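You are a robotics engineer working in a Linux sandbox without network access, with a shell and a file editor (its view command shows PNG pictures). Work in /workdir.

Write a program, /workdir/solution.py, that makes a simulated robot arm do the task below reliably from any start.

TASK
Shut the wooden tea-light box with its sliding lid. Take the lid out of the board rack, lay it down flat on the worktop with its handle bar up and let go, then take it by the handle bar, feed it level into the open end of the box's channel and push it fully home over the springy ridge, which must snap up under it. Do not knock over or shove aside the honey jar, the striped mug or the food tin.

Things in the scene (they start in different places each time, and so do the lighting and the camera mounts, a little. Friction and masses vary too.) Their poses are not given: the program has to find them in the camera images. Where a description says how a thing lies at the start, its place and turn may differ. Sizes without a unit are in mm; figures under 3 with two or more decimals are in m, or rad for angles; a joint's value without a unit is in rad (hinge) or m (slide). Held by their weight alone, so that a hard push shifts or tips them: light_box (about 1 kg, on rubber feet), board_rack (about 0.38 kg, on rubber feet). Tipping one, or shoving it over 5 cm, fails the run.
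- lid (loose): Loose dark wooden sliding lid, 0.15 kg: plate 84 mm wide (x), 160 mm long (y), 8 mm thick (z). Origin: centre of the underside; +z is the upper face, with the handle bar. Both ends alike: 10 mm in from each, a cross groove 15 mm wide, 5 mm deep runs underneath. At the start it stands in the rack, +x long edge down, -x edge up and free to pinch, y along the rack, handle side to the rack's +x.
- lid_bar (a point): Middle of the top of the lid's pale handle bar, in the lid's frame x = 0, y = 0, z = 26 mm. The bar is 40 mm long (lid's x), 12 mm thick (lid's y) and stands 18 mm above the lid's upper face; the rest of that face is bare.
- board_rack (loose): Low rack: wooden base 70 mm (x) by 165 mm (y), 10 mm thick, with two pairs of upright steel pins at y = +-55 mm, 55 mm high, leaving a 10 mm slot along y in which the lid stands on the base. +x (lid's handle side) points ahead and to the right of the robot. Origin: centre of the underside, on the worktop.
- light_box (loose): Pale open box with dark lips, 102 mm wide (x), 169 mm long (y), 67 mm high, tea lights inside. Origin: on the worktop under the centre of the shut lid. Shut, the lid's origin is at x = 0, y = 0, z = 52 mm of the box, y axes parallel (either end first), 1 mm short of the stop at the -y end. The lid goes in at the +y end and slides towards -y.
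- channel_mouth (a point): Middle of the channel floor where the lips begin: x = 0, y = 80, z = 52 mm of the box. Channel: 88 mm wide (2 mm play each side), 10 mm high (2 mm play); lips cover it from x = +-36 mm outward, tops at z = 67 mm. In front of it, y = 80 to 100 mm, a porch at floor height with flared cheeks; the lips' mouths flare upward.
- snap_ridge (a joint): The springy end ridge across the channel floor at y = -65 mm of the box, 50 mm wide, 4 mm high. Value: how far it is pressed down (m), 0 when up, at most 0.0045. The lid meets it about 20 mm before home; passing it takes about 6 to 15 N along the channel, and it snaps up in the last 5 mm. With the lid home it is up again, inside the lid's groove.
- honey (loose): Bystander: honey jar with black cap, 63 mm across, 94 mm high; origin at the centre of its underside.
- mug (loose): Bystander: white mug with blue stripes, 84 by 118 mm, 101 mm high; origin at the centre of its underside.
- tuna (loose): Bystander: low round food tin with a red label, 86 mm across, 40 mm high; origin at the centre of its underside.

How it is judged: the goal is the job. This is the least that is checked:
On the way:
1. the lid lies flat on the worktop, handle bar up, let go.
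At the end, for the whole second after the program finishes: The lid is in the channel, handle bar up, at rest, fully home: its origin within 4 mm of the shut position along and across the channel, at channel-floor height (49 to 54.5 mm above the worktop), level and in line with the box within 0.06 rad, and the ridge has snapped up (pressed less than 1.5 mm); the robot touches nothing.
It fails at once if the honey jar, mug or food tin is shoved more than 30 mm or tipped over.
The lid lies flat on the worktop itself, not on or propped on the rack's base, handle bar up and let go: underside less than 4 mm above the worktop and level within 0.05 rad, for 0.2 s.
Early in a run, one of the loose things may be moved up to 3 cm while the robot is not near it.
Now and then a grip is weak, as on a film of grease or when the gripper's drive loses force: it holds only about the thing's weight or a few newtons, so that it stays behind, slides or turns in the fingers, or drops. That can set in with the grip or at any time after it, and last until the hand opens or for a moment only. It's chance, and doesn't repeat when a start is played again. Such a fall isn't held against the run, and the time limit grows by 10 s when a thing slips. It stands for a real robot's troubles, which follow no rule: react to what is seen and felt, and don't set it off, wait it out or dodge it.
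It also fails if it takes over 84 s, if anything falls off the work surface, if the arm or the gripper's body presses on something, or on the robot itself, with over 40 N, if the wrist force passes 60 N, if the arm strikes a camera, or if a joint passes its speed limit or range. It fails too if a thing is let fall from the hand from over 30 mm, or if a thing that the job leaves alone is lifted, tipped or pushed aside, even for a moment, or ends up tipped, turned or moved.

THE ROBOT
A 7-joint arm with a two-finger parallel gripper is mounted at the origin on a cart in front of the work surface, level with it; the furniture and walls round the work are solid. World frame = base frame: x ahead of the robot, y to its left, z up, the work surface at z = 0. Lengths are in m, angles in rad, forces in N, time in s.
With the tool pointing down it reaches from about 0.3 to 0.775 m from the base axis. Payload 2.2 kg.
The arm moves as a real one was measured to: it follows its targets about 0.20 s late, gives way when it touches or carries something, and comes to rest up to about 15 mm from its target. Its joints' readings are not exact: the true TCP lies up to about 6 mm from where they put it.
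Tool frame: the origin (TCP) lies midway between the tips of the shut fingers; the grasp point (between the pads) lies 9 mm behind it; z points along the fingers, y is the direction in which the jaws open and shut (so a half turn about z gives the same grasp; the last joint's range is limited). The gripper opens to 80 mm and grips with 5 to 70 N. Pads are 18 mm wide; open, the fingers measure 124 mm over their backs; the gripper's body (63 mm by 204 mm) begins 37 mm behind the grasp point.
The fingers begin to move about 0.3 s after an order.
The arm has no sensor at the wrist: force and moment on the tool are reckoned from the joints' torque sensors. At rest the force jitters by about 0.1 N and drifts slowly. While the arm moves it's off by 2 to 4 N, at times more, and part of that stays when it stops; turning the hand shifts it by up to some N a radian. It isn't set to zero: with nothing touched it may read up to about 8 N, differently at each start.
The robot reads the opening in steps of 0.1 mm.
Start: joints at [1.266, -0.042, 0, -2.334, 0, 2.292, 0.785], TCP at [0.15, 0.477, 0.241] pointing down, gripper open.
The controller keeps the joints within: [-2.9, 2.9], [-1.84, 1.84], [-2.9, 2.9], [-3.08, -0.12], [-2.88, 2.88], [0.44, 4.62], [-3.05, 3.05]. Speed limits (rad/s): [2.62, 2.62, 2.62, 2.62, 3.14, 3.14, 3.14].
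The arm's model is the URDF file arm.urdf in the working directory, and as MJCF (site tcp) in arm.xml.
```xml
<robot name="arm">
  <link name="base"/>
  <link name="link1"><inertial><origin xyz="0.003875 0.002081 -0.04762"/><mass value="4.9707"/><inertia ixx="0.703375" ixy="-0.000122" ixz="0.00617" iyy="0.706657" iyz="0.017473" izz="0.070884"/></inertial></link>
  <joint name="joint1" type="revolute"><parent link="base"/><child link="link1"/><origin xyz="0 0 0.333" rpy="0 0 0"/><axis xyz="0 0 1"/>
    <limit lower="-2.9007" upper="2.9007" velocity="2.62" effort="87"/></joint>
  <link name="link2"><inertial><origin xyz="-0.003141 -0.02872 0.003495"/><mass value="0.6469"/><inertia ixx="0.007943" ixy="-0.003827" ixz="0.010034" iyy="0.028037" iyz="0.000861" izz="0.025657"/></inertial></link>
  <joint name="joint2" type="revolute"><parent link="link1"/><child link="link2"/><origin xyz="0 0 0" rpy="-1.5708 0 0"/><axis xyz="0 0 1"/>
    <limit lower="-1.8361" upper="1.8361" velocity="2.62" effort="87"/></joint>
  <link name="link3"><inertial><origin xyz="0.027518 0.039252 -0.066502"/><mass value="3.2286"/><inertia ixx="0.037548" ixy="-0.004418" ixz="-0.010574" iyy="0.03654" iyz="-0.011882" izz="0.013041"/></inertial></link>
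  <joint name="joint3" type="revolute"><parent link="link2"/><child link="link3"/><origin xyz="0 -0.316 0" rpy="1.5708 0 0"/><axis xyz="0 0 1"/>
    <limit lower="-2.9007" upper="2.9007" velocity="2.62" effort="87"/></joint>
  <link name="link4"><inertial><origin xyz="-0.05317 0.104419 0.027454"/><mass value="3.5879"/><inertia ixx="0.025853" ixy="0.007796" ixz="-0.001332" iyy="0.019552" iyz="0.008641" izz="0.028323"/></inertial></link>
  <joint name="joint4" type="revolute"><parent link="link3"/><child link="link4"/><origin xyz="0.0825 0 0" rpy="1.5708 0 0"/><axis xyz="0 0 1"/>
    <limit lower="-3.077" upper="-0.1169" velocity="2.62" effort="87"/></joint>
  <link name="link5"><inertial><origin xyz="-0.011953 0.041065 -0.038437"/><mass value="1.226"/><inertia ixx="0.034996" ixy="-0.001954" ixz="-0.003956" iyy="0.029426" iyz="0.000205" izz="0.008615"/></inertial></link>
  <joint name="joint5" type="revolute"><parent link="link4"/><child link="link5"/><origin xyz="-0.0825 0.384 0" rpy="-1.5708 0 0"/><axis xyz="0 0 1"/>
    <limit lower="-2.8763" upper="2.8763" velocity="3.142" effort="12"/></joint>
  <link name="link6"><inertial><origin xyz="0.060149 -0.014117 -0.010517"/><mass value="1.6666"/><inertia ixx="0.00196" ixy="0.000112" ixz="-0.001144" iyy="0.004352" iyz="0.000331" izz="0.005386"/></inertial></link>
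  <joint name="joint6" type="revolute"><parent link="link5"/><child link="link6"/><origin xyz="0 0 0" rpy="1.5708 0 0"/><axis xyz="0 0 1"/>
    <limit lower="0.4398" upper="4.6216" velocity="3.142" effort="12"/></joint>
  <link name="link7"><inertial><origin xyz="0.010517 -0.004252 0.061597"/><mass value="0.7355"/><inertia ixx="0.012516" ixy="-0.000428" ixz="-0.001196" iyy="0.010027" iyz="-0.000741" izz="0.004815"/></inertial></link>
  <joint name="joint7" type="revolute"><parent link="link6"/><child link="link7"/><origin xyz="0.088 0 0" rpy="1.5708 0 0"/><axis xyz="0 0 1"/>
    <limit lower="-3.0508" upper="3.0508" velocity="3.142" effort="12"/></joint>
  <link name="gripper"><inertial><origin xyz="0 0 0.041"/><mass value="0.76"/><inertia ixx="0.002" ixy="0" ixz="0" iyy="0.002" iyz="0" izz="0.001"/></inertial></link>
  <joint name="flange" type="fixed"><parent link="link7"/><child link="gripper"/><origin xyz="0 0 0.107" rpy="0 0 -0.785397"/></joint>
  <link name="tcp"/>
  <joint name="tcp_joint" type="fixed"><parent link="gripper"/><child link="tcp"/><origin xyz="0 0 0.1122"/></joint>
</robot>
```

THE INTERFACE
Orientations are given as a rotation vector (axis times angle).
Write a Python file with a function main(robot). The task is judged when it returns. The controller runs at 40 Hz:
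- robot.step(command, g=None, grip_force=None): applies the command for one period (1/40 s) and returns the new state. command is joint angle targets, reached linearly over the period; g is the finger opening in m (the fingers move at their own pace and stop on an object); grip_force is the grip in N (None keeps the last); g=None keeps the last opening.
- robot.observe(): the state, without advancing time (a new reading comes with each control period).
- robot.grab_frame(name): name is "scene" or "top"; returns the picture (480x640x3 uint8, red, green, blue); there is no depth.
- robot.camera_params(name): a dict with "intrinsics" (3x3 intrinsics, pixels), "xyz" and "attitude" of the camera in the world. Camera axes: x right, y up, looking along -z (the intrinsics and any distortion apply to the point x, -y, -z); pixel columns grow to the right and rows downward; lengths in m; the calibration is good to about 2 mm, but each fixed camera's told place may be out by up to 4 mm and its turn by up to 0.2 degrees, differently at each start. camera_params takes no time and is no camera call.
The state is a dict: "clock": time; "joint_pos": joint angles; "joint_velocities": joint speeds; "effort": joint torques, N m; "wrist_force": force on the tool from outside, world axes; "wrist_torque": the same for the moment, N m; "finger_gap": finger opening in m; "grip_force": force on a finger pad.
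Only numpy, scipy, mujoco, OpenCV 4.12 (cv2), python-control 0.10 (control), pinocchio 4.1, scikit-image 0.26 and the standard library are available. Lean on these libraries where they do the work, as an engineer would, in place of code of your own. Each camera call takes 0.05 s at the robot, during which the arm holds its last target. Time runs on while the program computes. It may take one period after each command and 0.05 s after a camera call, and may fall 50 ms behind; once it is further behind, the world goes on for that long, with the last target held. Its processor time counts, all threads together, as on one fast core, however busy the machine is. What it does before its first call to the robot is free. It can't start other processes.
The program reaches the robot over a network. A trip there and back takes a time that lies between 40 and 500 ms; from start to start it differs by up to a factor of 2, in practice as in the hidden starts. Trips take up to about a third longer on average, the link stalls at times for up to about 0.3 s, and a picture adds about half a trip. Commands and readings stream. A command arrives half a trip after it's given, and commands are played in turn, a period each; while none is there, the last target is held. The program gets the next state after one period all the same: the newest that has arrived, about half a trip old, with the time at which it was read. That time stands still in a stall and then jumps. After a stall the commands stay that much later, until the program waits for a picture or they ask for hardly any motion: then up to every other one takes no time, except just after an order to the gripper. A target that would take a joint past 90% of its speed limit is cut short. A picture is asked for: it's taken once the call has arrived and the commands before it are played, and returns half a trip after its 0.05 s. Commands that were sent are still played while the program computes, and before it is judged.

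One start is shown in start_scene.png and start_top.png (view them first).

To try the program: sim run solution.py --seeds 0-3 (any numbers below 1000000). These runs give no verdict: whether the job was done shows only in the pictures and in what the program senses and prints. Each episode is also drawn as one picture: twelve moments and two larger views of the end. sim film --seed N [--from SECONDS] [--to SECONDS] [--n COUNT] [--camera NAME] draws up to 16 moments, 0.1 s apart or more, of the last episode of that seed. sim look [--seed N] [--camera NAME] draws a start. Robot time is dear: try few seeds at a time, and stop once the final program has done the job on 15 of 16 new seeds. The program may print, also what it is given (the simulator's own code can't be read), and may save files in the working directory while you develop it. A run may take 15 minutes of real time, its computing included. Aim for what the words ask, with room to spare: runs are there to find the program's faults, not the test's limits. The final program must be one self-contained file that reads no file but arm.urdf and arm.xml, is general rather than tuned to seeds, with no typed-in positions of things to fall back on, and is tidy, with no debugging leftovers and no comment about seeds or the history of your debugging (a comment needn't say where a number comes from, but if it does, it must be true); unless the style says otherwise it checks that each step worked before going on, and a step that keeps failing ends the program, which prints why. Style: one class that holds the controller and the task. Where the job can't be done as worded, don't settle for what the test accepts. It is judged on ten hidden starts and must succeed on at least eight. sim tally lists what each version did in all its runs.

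View /workdir/start_scene.png

View /workdir/start_top.png

```bash
cd /workdir; ls -la; cat arm.xml; sim --help; nproc; python -V
```

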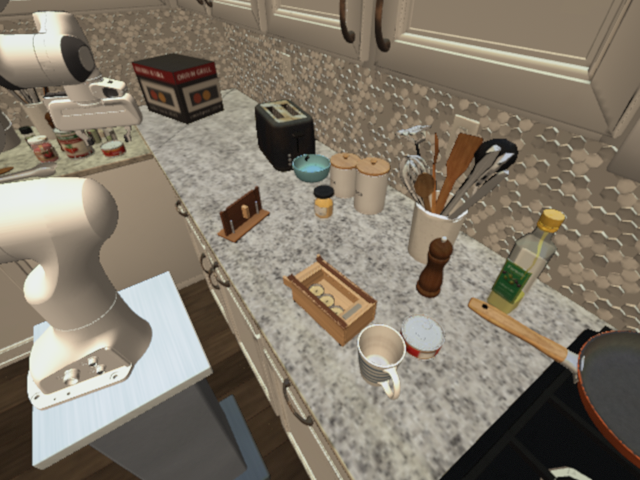

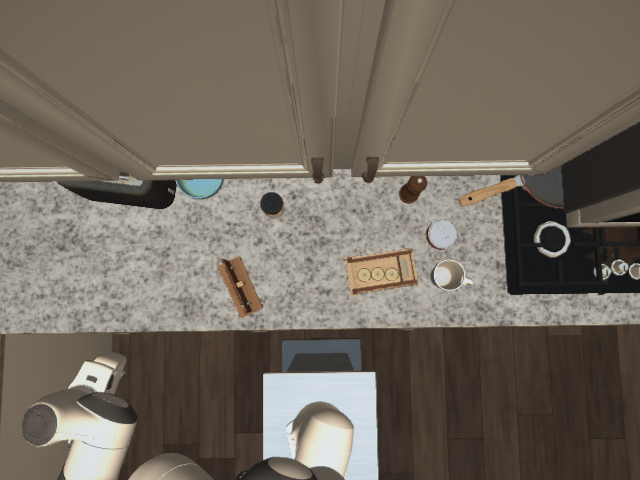

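```text
total 848
drwxr-xr-x  3 agent agent   4096 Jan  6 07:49 .
drwxr-xr-x 23 root  root    4096 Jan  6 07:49 ..
-rw-r--r--  1 agent agent   3568 Jan  1  1970 arm.urdf
-rw-r--r--  1 agent agent   2539 Jan  1  1970 arm.xml
drwxr-xr-x  2 agent agent   4096 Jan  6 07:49 pics
-rw-r--r--  1 agent agent 446757 Jan  1  1970 start_scene.png
-rw-r--r--  1 agent agent 396247 Jan  1  1970 start_top.png
<mujoco model="arm">
  <compiler angle="radian" eulerseq="XYZ"/>
  <worldbody>
    <body name="link1" pos="0 0 0.333" euler="0 0 0">
      <joint name="joint1" axis="0 0 1" range="-2.9007 2.9007" armature="0.186"/>
      <inertial pos="0.003875 0.002081 -0.04762" mass="4.9707" fullinertia="0.703375 0.706657 0.070884 -0.000122 0.00617 0.017473"/>
      <body name="link2" pos="0 0 0" euler="-1.5708 0 0">
        <joint name="joint2" axis="0 0 1" range="-1.8361 1.8361" armature="0.12"/>
        <inertial pos="-0.003141 -0.02872 0.003495" mass="0.6469" fullinertia="0.007943 0.028037 0.025657 -0.003827 0.010034 0.000861"/>
        <body name="link3" pos="0 -0.316 0" euler="1.5708 0 0">
          <joint name="joint3" axis="0 0 1" range="-2.9007 2.9007" armature="0.113"/>
          <inertial pos="0.027518 0.039252 -0.066502" mass="3.2286" fullinertia="0.037548 0.03654 0.013041 -0.004418 -0.010574 -0.011882"/>
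          <body name="link4" pos="0.0825 0 0" euler="1.5708 0 0">
            <joint name="joint4" axis="0 0 1" range="-3.077 -0.1169" armature="0.0824"/>
            <inertial pos="-0.05317 0.104419 0.027454" mass="3.5879" fullinertia="0.025853 0.019552 0.028323 0.007796 -0.001332 0.008641"/>
            <body name="link5" pos="-0.0825 0.384 0" euler="-1.5708 0 0">
              <joint name="joint5" axis="0 0 1" range="-2.8763 2.8763" armature="0.0737"/>
              <inertial pos="-0.011953 0.041065 -0.038437" mass="1.226" fullinertia="0.034996 0.029426 0.008615 -0.001954 -0.003956 0.000205"/>
              <body name="link6" pos="0 0 0" euler="1.5708 0 0">
                <joint name="joint6" axis="0 0 1" range="0.4398 4.6216" armature="0.0347"/>
                <inertial pos="0.060149 -0.014117 -0.010517" mass="1.6666" fullinertia="0.00196 0.004352 0.005386 0.000112 -0.001144 0.000331"/>
                <body name="link7" pos="0.088 0 0" euler="1.5708 0 0">
                  <joint name="joint7" axis="0 0 1" range="-3.0508 3.0508" armature="0.0344"/>
                  <inertial pos="0.010517 -0.004252 0.061597" mass="0.7355" fullinertia="0.012516 0.010027 0.004815 -0.000428 -0.001196 -0.000741"/>
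                  <body name="gripper" pos="0 0 0.107" euler="0 0 -0.785397">
                    <inertial pos="0 0 0.041" mass="0.76" diaginertia="0.002 0.002 0.001"/>
                    <site name="tcp" pos="0 0 0.1122"/>
                  </body>
                </body>
              </body>
            </body>
          </body>
        </body>
      </body>
    </body>
  </worldbody>
</mujoco>usage: sim [-h] {run,look,film,tally} ...

positional arguments:
  {run,look,film,tally}

options:
  -h, --help            show this help message and exit
4
Python 3.13.15
```

```bash
cd /workdir; for c in run look film tally; do sim $c --help; done; sim look --seed 1; ls pics
```

```text
usage: sim run [-h] [--seeds SEEDS] [--film] program

positional arguments:
  program

options:
  -h, --help     show this help message and exit
  --seeds SEEDS
  --film
usage: sim look [-h] [--seed SEED] [--camera CAMERA]

options:
  -h, --help       show this help message and exit
  --seed SEED
  --camera CAMERA
usage: sim film [-h] [--seed SEED] [--from START] [--to STOP] [--n N]
                [--camera CAMERA]

options:
  -h, --help       show this help message and exit
  --seed SEED
  --from START
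  --to STOP
  --n N
  --camera CAMERA
usage: sim tally [-h] [program]

positional arguments:
  program

options:
  -h, --help  show this help message and exit
picture: /workdir/pics/look_1.png
look_1.png
```

View /workdir/pics/look_1.png

```bash
cd /workdir; mkdir -p data; cat > grab.py <<'E'
import numpy as np, pickle, time, os
def main(robot):
    s=robot.observe()
    d={'s':s}
    for n in ('scene','top'):
        d[n+'_p']=robot.camera_params(n)
        d[n]=robot.grab_frame(n)
        print(n, d[n+'_p'], robot.observe()['clock'])
    d['top2']=robot.grab_frame('top')
    print(s)
    k=len([f for f in os.listdir('data') if f.startswith('g')])
    pickle.dump(d,open('data/g%d_%d.pkl'%(k,int(time.time()*1000)%100000),'wb'))
E
sim run grab.py --seeds 0-7; ls data pics
```

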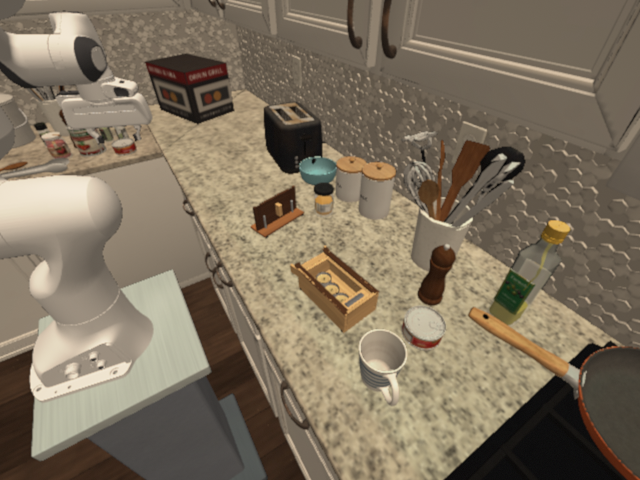

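```text
seed 0: ran (1.65 s)
  peaks (forces smoothed over 0.04 s; joint_speed as a share of its limit): {'wrist_N': 0.02, 'joint_speed': 0.0}
  printed:
    scene {'intrinsics': array([[318.49075719,   0.        , 320.10607607],
           [  0.        , 318.49075719, 237.98065456],
           [  0.        ,   0.        ,   1.        ]]), 'xyz': array([ 0.16107297, -0.56911415,  0.6110798 ]), 'attitude': array([ 0.83627744, -0.2127232 , -0.52716845])} 0.1
    top {'intrinsics': array([[475.63756627,   0.        , 324.7233569 ],
           [  0.        , 475.63756627, 243.67314292],
           [  0.        ,   0.        ,   1.        ]]), 'xyz': array([0.39180286, 0.00455608, 1.37198412]), 'attitude': array([ 0.06634278, -0.06894794, -1.56556301])} 0.2167
    {'clock': 0.0, 'joint_pos': array([ 1.26589615e+00, -4.23965685e-02,  1.07205495e-04, -2.33815442e+00,
            5.30337917e-08,  2.29238734e+00,  7.85407101e-01]), 'joint_velocities': array([-0.00069077, -0.00026191, -0.00036857,  0.00016817,  0.00064799,
            0.00148259,  0.00026562]), 'effort': array([  0.68146601, -28.19832657,   0.64949036,  21.52653491,
             0.66692316,   2.04510866,  -0.10822014]), 'wrist_force': array([ 1.8236409 ,  2.03181948, -3.30931978]), 'wrist_torque': array([ 0.25973822, -0.45492909, -0.13698736]), 'grip_force': 0.0, 'finger_gap': 0.08052000000000001}
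seed 1: ran (1.65 s)
  peaks (forces smoothed over 0.04 s; joint_speed as a share of its limit): {'wrist_N': 0.02, 'joint_speed': 0.0}
  printed:
    scene {'intrinsics': array([[318.49075719,   0.        , 320.10607607],
           [  0.        , 318.49075719, 237.98065456],
           [  0.        ,   0.        ,   1.        ]]), 'xyz': array([ 0.17637884, -0.55131351,  0.61566436]), 'attitude': array([ 0.83548551, -0.23631512, -0.52189686])} 0.0917
    top {'intrinsics': array([[475.63756627,   0.        , 324.7233569 ],
           [  0.        , 475.63756627, 243.67314292],
           [  0.        ,   0.        ,   1.        ]]), 'xyz': array([ 0.39405265, -0.00688949,  1.36908836]), 'attitude': array([ 0.04266114, -0.05412837, -1.5893976 ])} 0.2167
    {'clock': 0.0, 'joint_pos': array([ 1.26590075e+00, -4.23923531e-02,  1.00790779e-04, -2.33815900e+00,
            1.35239777e-06,  2.29239951e+00,  7.85398009e-01]), 'joint_velocities': array([-5.89644369e-04, -5.09544235e-06,  9.50782084e-04,  7.66409190e-04,
            7.34799381e-04,  9.57680188e-04,  4.63736273e-04]), 'effort': array([  0.51613038, -27.40154272,   0.50508651,  22.64843372,
             0.41076062,   2.94848369,  -0.10571273]), 'wrist_force': array([-0.1044418 , -2.98737733, -0.88169328]), 'wrist_torque': array([-0.13934233,  0.03933656, -0.13176296]), 'grip_force': 0.0, 'finger_gap': 0.08052000000000001}
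seed 2: ran (1.67 s)
  peaks (forces smoothed over 0.04 s; joint_speed as a share of its limit): {'wrist_N': 0.02, 'joint_speed': 0.0}
  printed:
    scene {'intrinsics': array([[318.49075719,   0.        , 320.10607607],
           [  0.        , 318.49075719, 237.98065456],
           [  0.        ,   0.        ,   1.        ]]), 'xyz': array([ 0.15704891, -0.57102558,  0.6216549 ]), 'attitude': array([ 0.82138461, -0.23321397, -0.50927769])} 0.1
    top {'intrinsics': array([[475.63756627,   0.        , 324.7233569 ],
           [  0.        , 475.63756627, 243.67314292],
           [  0.        ,   0.        ,   1.        ]]), 'xyz': array([ 0.37857128, -0.01345759,  1.39572283]), 'attitude': array([ 0.06767922, -0.06203865, -1.5990675 ])} 0.225
    {'clock': 0.0, 'joint_pos': array([ 1.26590695e+00, -4.23921957e-02,  1.03749132e-04, -2.33815485e+00,
           -3.65198570e-06,  2.29240320e+00,  7.85401075e-01]), 'joint_velocities': array([ 0.00043184,  0.00027082,  0.00061856, -0.00033598,  0.00064943,
            0.00060483,  0.00024997]), 'effort': array([-2.31989988e-02, -2.83979535e+01, -4.77349899e-02,  2.26318112e+01,
            2.75666039e-01,  2.67810172e+00, -1.42824174e-02]), 'wrist_force': array([-0.14952001, -0.27477388, -3.11950429]), 'wrist_torque': array([ 0.10660286,  0.21813768, -0.02559003]), 'grip_force': 0.0, 'finger_gap': 0.08052000000000001}
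seed 3: ran (1.69 s)
  peaks (forces smoothed over 0.04 s; joint_speed as a share of its limit): {'wrist_N': 0.02, 'joint_speed': 0.0}
  printed:
    scene {'intrinsics': array([[318.49075719,   0.        , 320.10607607],
           [  0.        , 318.49075719, 237.98065456],
           [  0.        ,   0.        ,   1.        ]]), 'xyz': array([ 0.16595112, -0.55980113,  0.62577412]), 'attitude': array([ 0.83498021, -0.23606817, -0.46601544])} 0.1083
    top {'intrinsics': array([[475.63756627,   0.        , 324.7233569 ],
           [  0.        , 475.63756627, 243.67314292],
           [  0.        ,   0.        ,   1.        ]]), 'xyz': array([ 0.39405431, -0.01400822,  1.39106165]), 'attitude': array([ 0.05763461, -0.05117015, -1.5828381 ])} 0.2417
    {'clock': 0.0, 'joint_pos': array([ 1.26590248e+00, -4.23930233e-02,  9.91549603e-05, -2.33815537e+00,
            7.54313097e-06,  2.29239709e+00,  7.85402525e-01]), 'joint_velocities': array([ 7.08742586e-05,  4.07299084e-04,  6.76710203e-05, -1.74971828e-04,
            3.14398853e-04,  1.20039175e-05,  1.59792055e-04]), 'effort': array([ 5.36564612e-01, -2.60325993e+01,  4.90510414e-01,  2.01445151e+01,
            5.29564466e-01,  2.05106409e+00, -5.22100777e-04]), 'wrist_force': array([1.27837767, 0.69167767, 1.48042412]), 'wrist_torque': array([ 0.09523498, -0.11345261, -0.03444817]), 'grip_force': 0.0, 'finger_gap': 0.08052000000000001}
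seed 4: ran (1.73 s)
  peaks (forces smoothed over 0.04 s; joint_speed as a share of its limit): {'wrist_N': 0.02, 'joint_speed': 0.0}
  printed:
    scene {'intrinsics': array([[318.49075719,   0.        , 320.10607607],
           [  0.        , 318.49075719, 237.98065456],
           [  0.        ,   0.        ,   1.        ]]), 'xyz': array([ 0.17212862, -0.54773264,  0.63527743]), 'attitude': array([ 0.79581738, -0.23003541, -0.52156898])} 0.1083
    top {'intrinsics': array([[475.63756627,   0.        , 324.7233569 ],
           [  0.        , 475.63756627, 243.67314292],
           [  0.        ,   0.        ,   1.        ]]), 'xyz': array([ 0.39552684, -0.00740123,  1.366489  ]), 'attitude': array([ 0.06559019, -0.0756214 , -1.60045453])} 0.2583
    {'clock': 0.0, 'joint_pos': array([ 1.26590184e+00, -4.23921594e-02,  1.02450250e-04, -2.33815169e+00,
            2.31189704e-06,  2.29239677e+00,  7.85392544e-01]), 'joint_velocities': array([-0.00019918, -0.0002826 , -0.00011334,  0.00033126,  0.00057962,
            0.00029424,  0.000158  ]), 'effort': array([ -1.51824973, -27.55539805,  -1.53415941,  22.51256325,
            -0.19050065,   3.01104086,  -0.23138652]), 'wrist_force': array([-3.97183862, -0.96608039, -0.83706058]), 'wrist_torque': array([-0.09389411,  0.61146777, -0.23193878]), 'grip_force': 0.0, 'finger_gap': 0.08052000000000001}
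seed 5: ran (1.7 s)
  peaks (forces smoothed over 0.04 s; joint_speed as a share of its limit): {'wrist_N': 0.02, 'joint_speed': 0.0}
  printed:
    scene {'intrinsics': array([[318.49075719,   0.        , 320.10607607],
           [  0.        , 318.49075719, 237.98065456],
           [  0.        ,   0.        ,   1.        ]]), 'xyz': array([ 0.16512951, -0.54234642,  0.61439859]), 'attitude': array([ 0.85614188, -0.24482712, -0.54739774])} 0.1083
    top {'intrinsics': array([[475.63756627,   0.        , 324.7233569 ],
           [  0.        , 475.63756627, 243.67314292],
           [  0.        ,   0.        ,   1.        ]]), 'xyz': array([ 0.36828673, -0.00747321,  1.39730068]), 'attitude': array([ 0.07276167, -0.07740909, -1.58830325])} 0.2417
    {'clock': 0.0, 'joint_pos': array([ 1.26590283e+00, -4.23970367e-02,  1.01254224e-04, -2.33816239e+00,
            3.18568680e-06,  2.29239099e+00,  7.85391150e-01]), 'joint_velocities': array([-0.00033842, -0.00058851,  0.00041443,  0.00015739,  0.00061922,
           -0.00043941, -0.00024294]), 'effort': array([ -0.17564662, -27.74562599,  -0.21571026,  22.68413334,
             0.9514907 ,   3.24848994,   0.45987131]), 'wrist_force': array([-0.1478978 , -2.16684264, -0.64527692]), 'wrist_torque': array([-0.61567953, -0.0835574 ,  0.42794421]), 'grip_force': 0.0, 'finger_gap': 0.08052000000000001}
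seed 6: ran (1.72 s)
  peaks (forces smoothed over 0.04 s; joint_speed as a share of its limit): {'wrist_N': 0.02, 'joint_speed': 0.0}
  printed:
    scene {'intrinsics': array([[318.49075719,   0.        , 320.10607607],
           [  0.        , 318.49075719, 237.98065456],
           [  0.        ,   0.        ,   1.        ]]), 'xyz': array([ 0.17819455, -0.54227795,  0.63740888]), 'attitude': array([ 0.82489167, -0.22213367, -0.53195524])} 0.1083
    top {'intrinsics': array([[475.63756627,   0.        , 324.7233569 ],
           [  0.        , 475.63756627, 243.67314292],
           [  0.        ,   0.        ,   1.        ]]), 'xyz': array([ 0.3770604 , -0.02590056,  1.39308468]), 'attitude': array([ 0.06606127, -0.05884253, -1.54603594])} 0.2417
    {'clock': 0.0, 'joint_pos': array([ 1.26589574e+00, -4.23977922e-02,  1.01088084e-04, -2.33815735e+00,
           -5.18061407e-06,  2.29240241e+00,  7.85399109e-01]), 'joint_velocities': array([ 4.63513653e-05, -3.36740064e-04, -1.65359763e-05,  3.82409576e-04,
            4.55147962e-04,  2.51994078e-04,  2.23488109e-04]), 'effort': array([ -0.92276317, -26.40745639,  -0.95285644,  19.87065153,
             0.44780351,   1.68550292,   0.25250222]), 'wrist_force': array([-0.45230954,  3.17141142,  0.23123733]), 'wrist_torque': array([0.4374238 , 0.0456887 , 0.23771452]), 'grip_force': 0.0, 'finger_gap': 0.08052000000000001}
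seed 7: ran (1.77 s)
  peaks (forces smoothed over 0.04 s; joint_speed as a share of its limit): {'wrist_N': 0.02, 'joint_speed': 0.0}
  printed:
    scene {'intrinsics': array([[318.49075719,   0.        , 320.10607607],
           [  0.        , 318.49075719, 237.98065456],
           [  0.        ,   0.        ,   1.        ]]), 'xyz': array([ 0.14841164, -0.5641491 ,  0.61063846]), 'attitude': array([ 0.860299  , -0.25367757, -0.56170769])} 0.125
    top {'intrinsics': array([[475.63756627,   0.        , 324.7233569 ],
           [  0.        , 475.63756627, 243.67314292],
           [  0.        ,   0.        ,   1.        ]]), 'xyz': array([0.39527821, 0.00439557, 1.3641685 ]), 'attitude': array([ 0.02833153, -0.07353802, -1.5846203 ])} 0.2833
    {'clock': 0.0, 'joint_pos': array([ 1.26589743e+00, -4.23920026e-02,  1.00108024e-04, -2.33816416e+00,
            2.34897690e-06,  2.29239248e+00,  7.85398867e-01]), 'joint_velocities': array([ 3.20672789e-05,  8.51865718e-05,  7.71636241e-04, -2.28155305e-04,
            5.69228076e-04,  7.03309900e-04, -1.00963346e-04]), 'effort': array([  0.68626357, -27.03621551,   0.59914774,  21.97792253,
             0.61566478,   2.78278373,   0.04234627]), 'wrist_force': array([ 0.75871722, -2.13967315,  0.06169436]), 'wrist_torque': array([-0.24498831, -0.08335919,  0.01932394]), 'grip_force': 0.0, 'finger_gap': 0.08052000000000001}
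8 run
data:
g0_67138.pkl
g1_68187.pkl
g2_68367.pkl
g3_68625.pkl
g4_73601.pkl
g5_74071.pkl
g6_74318.pkl
g7_74496.pkl

pics:
look_1.png
```

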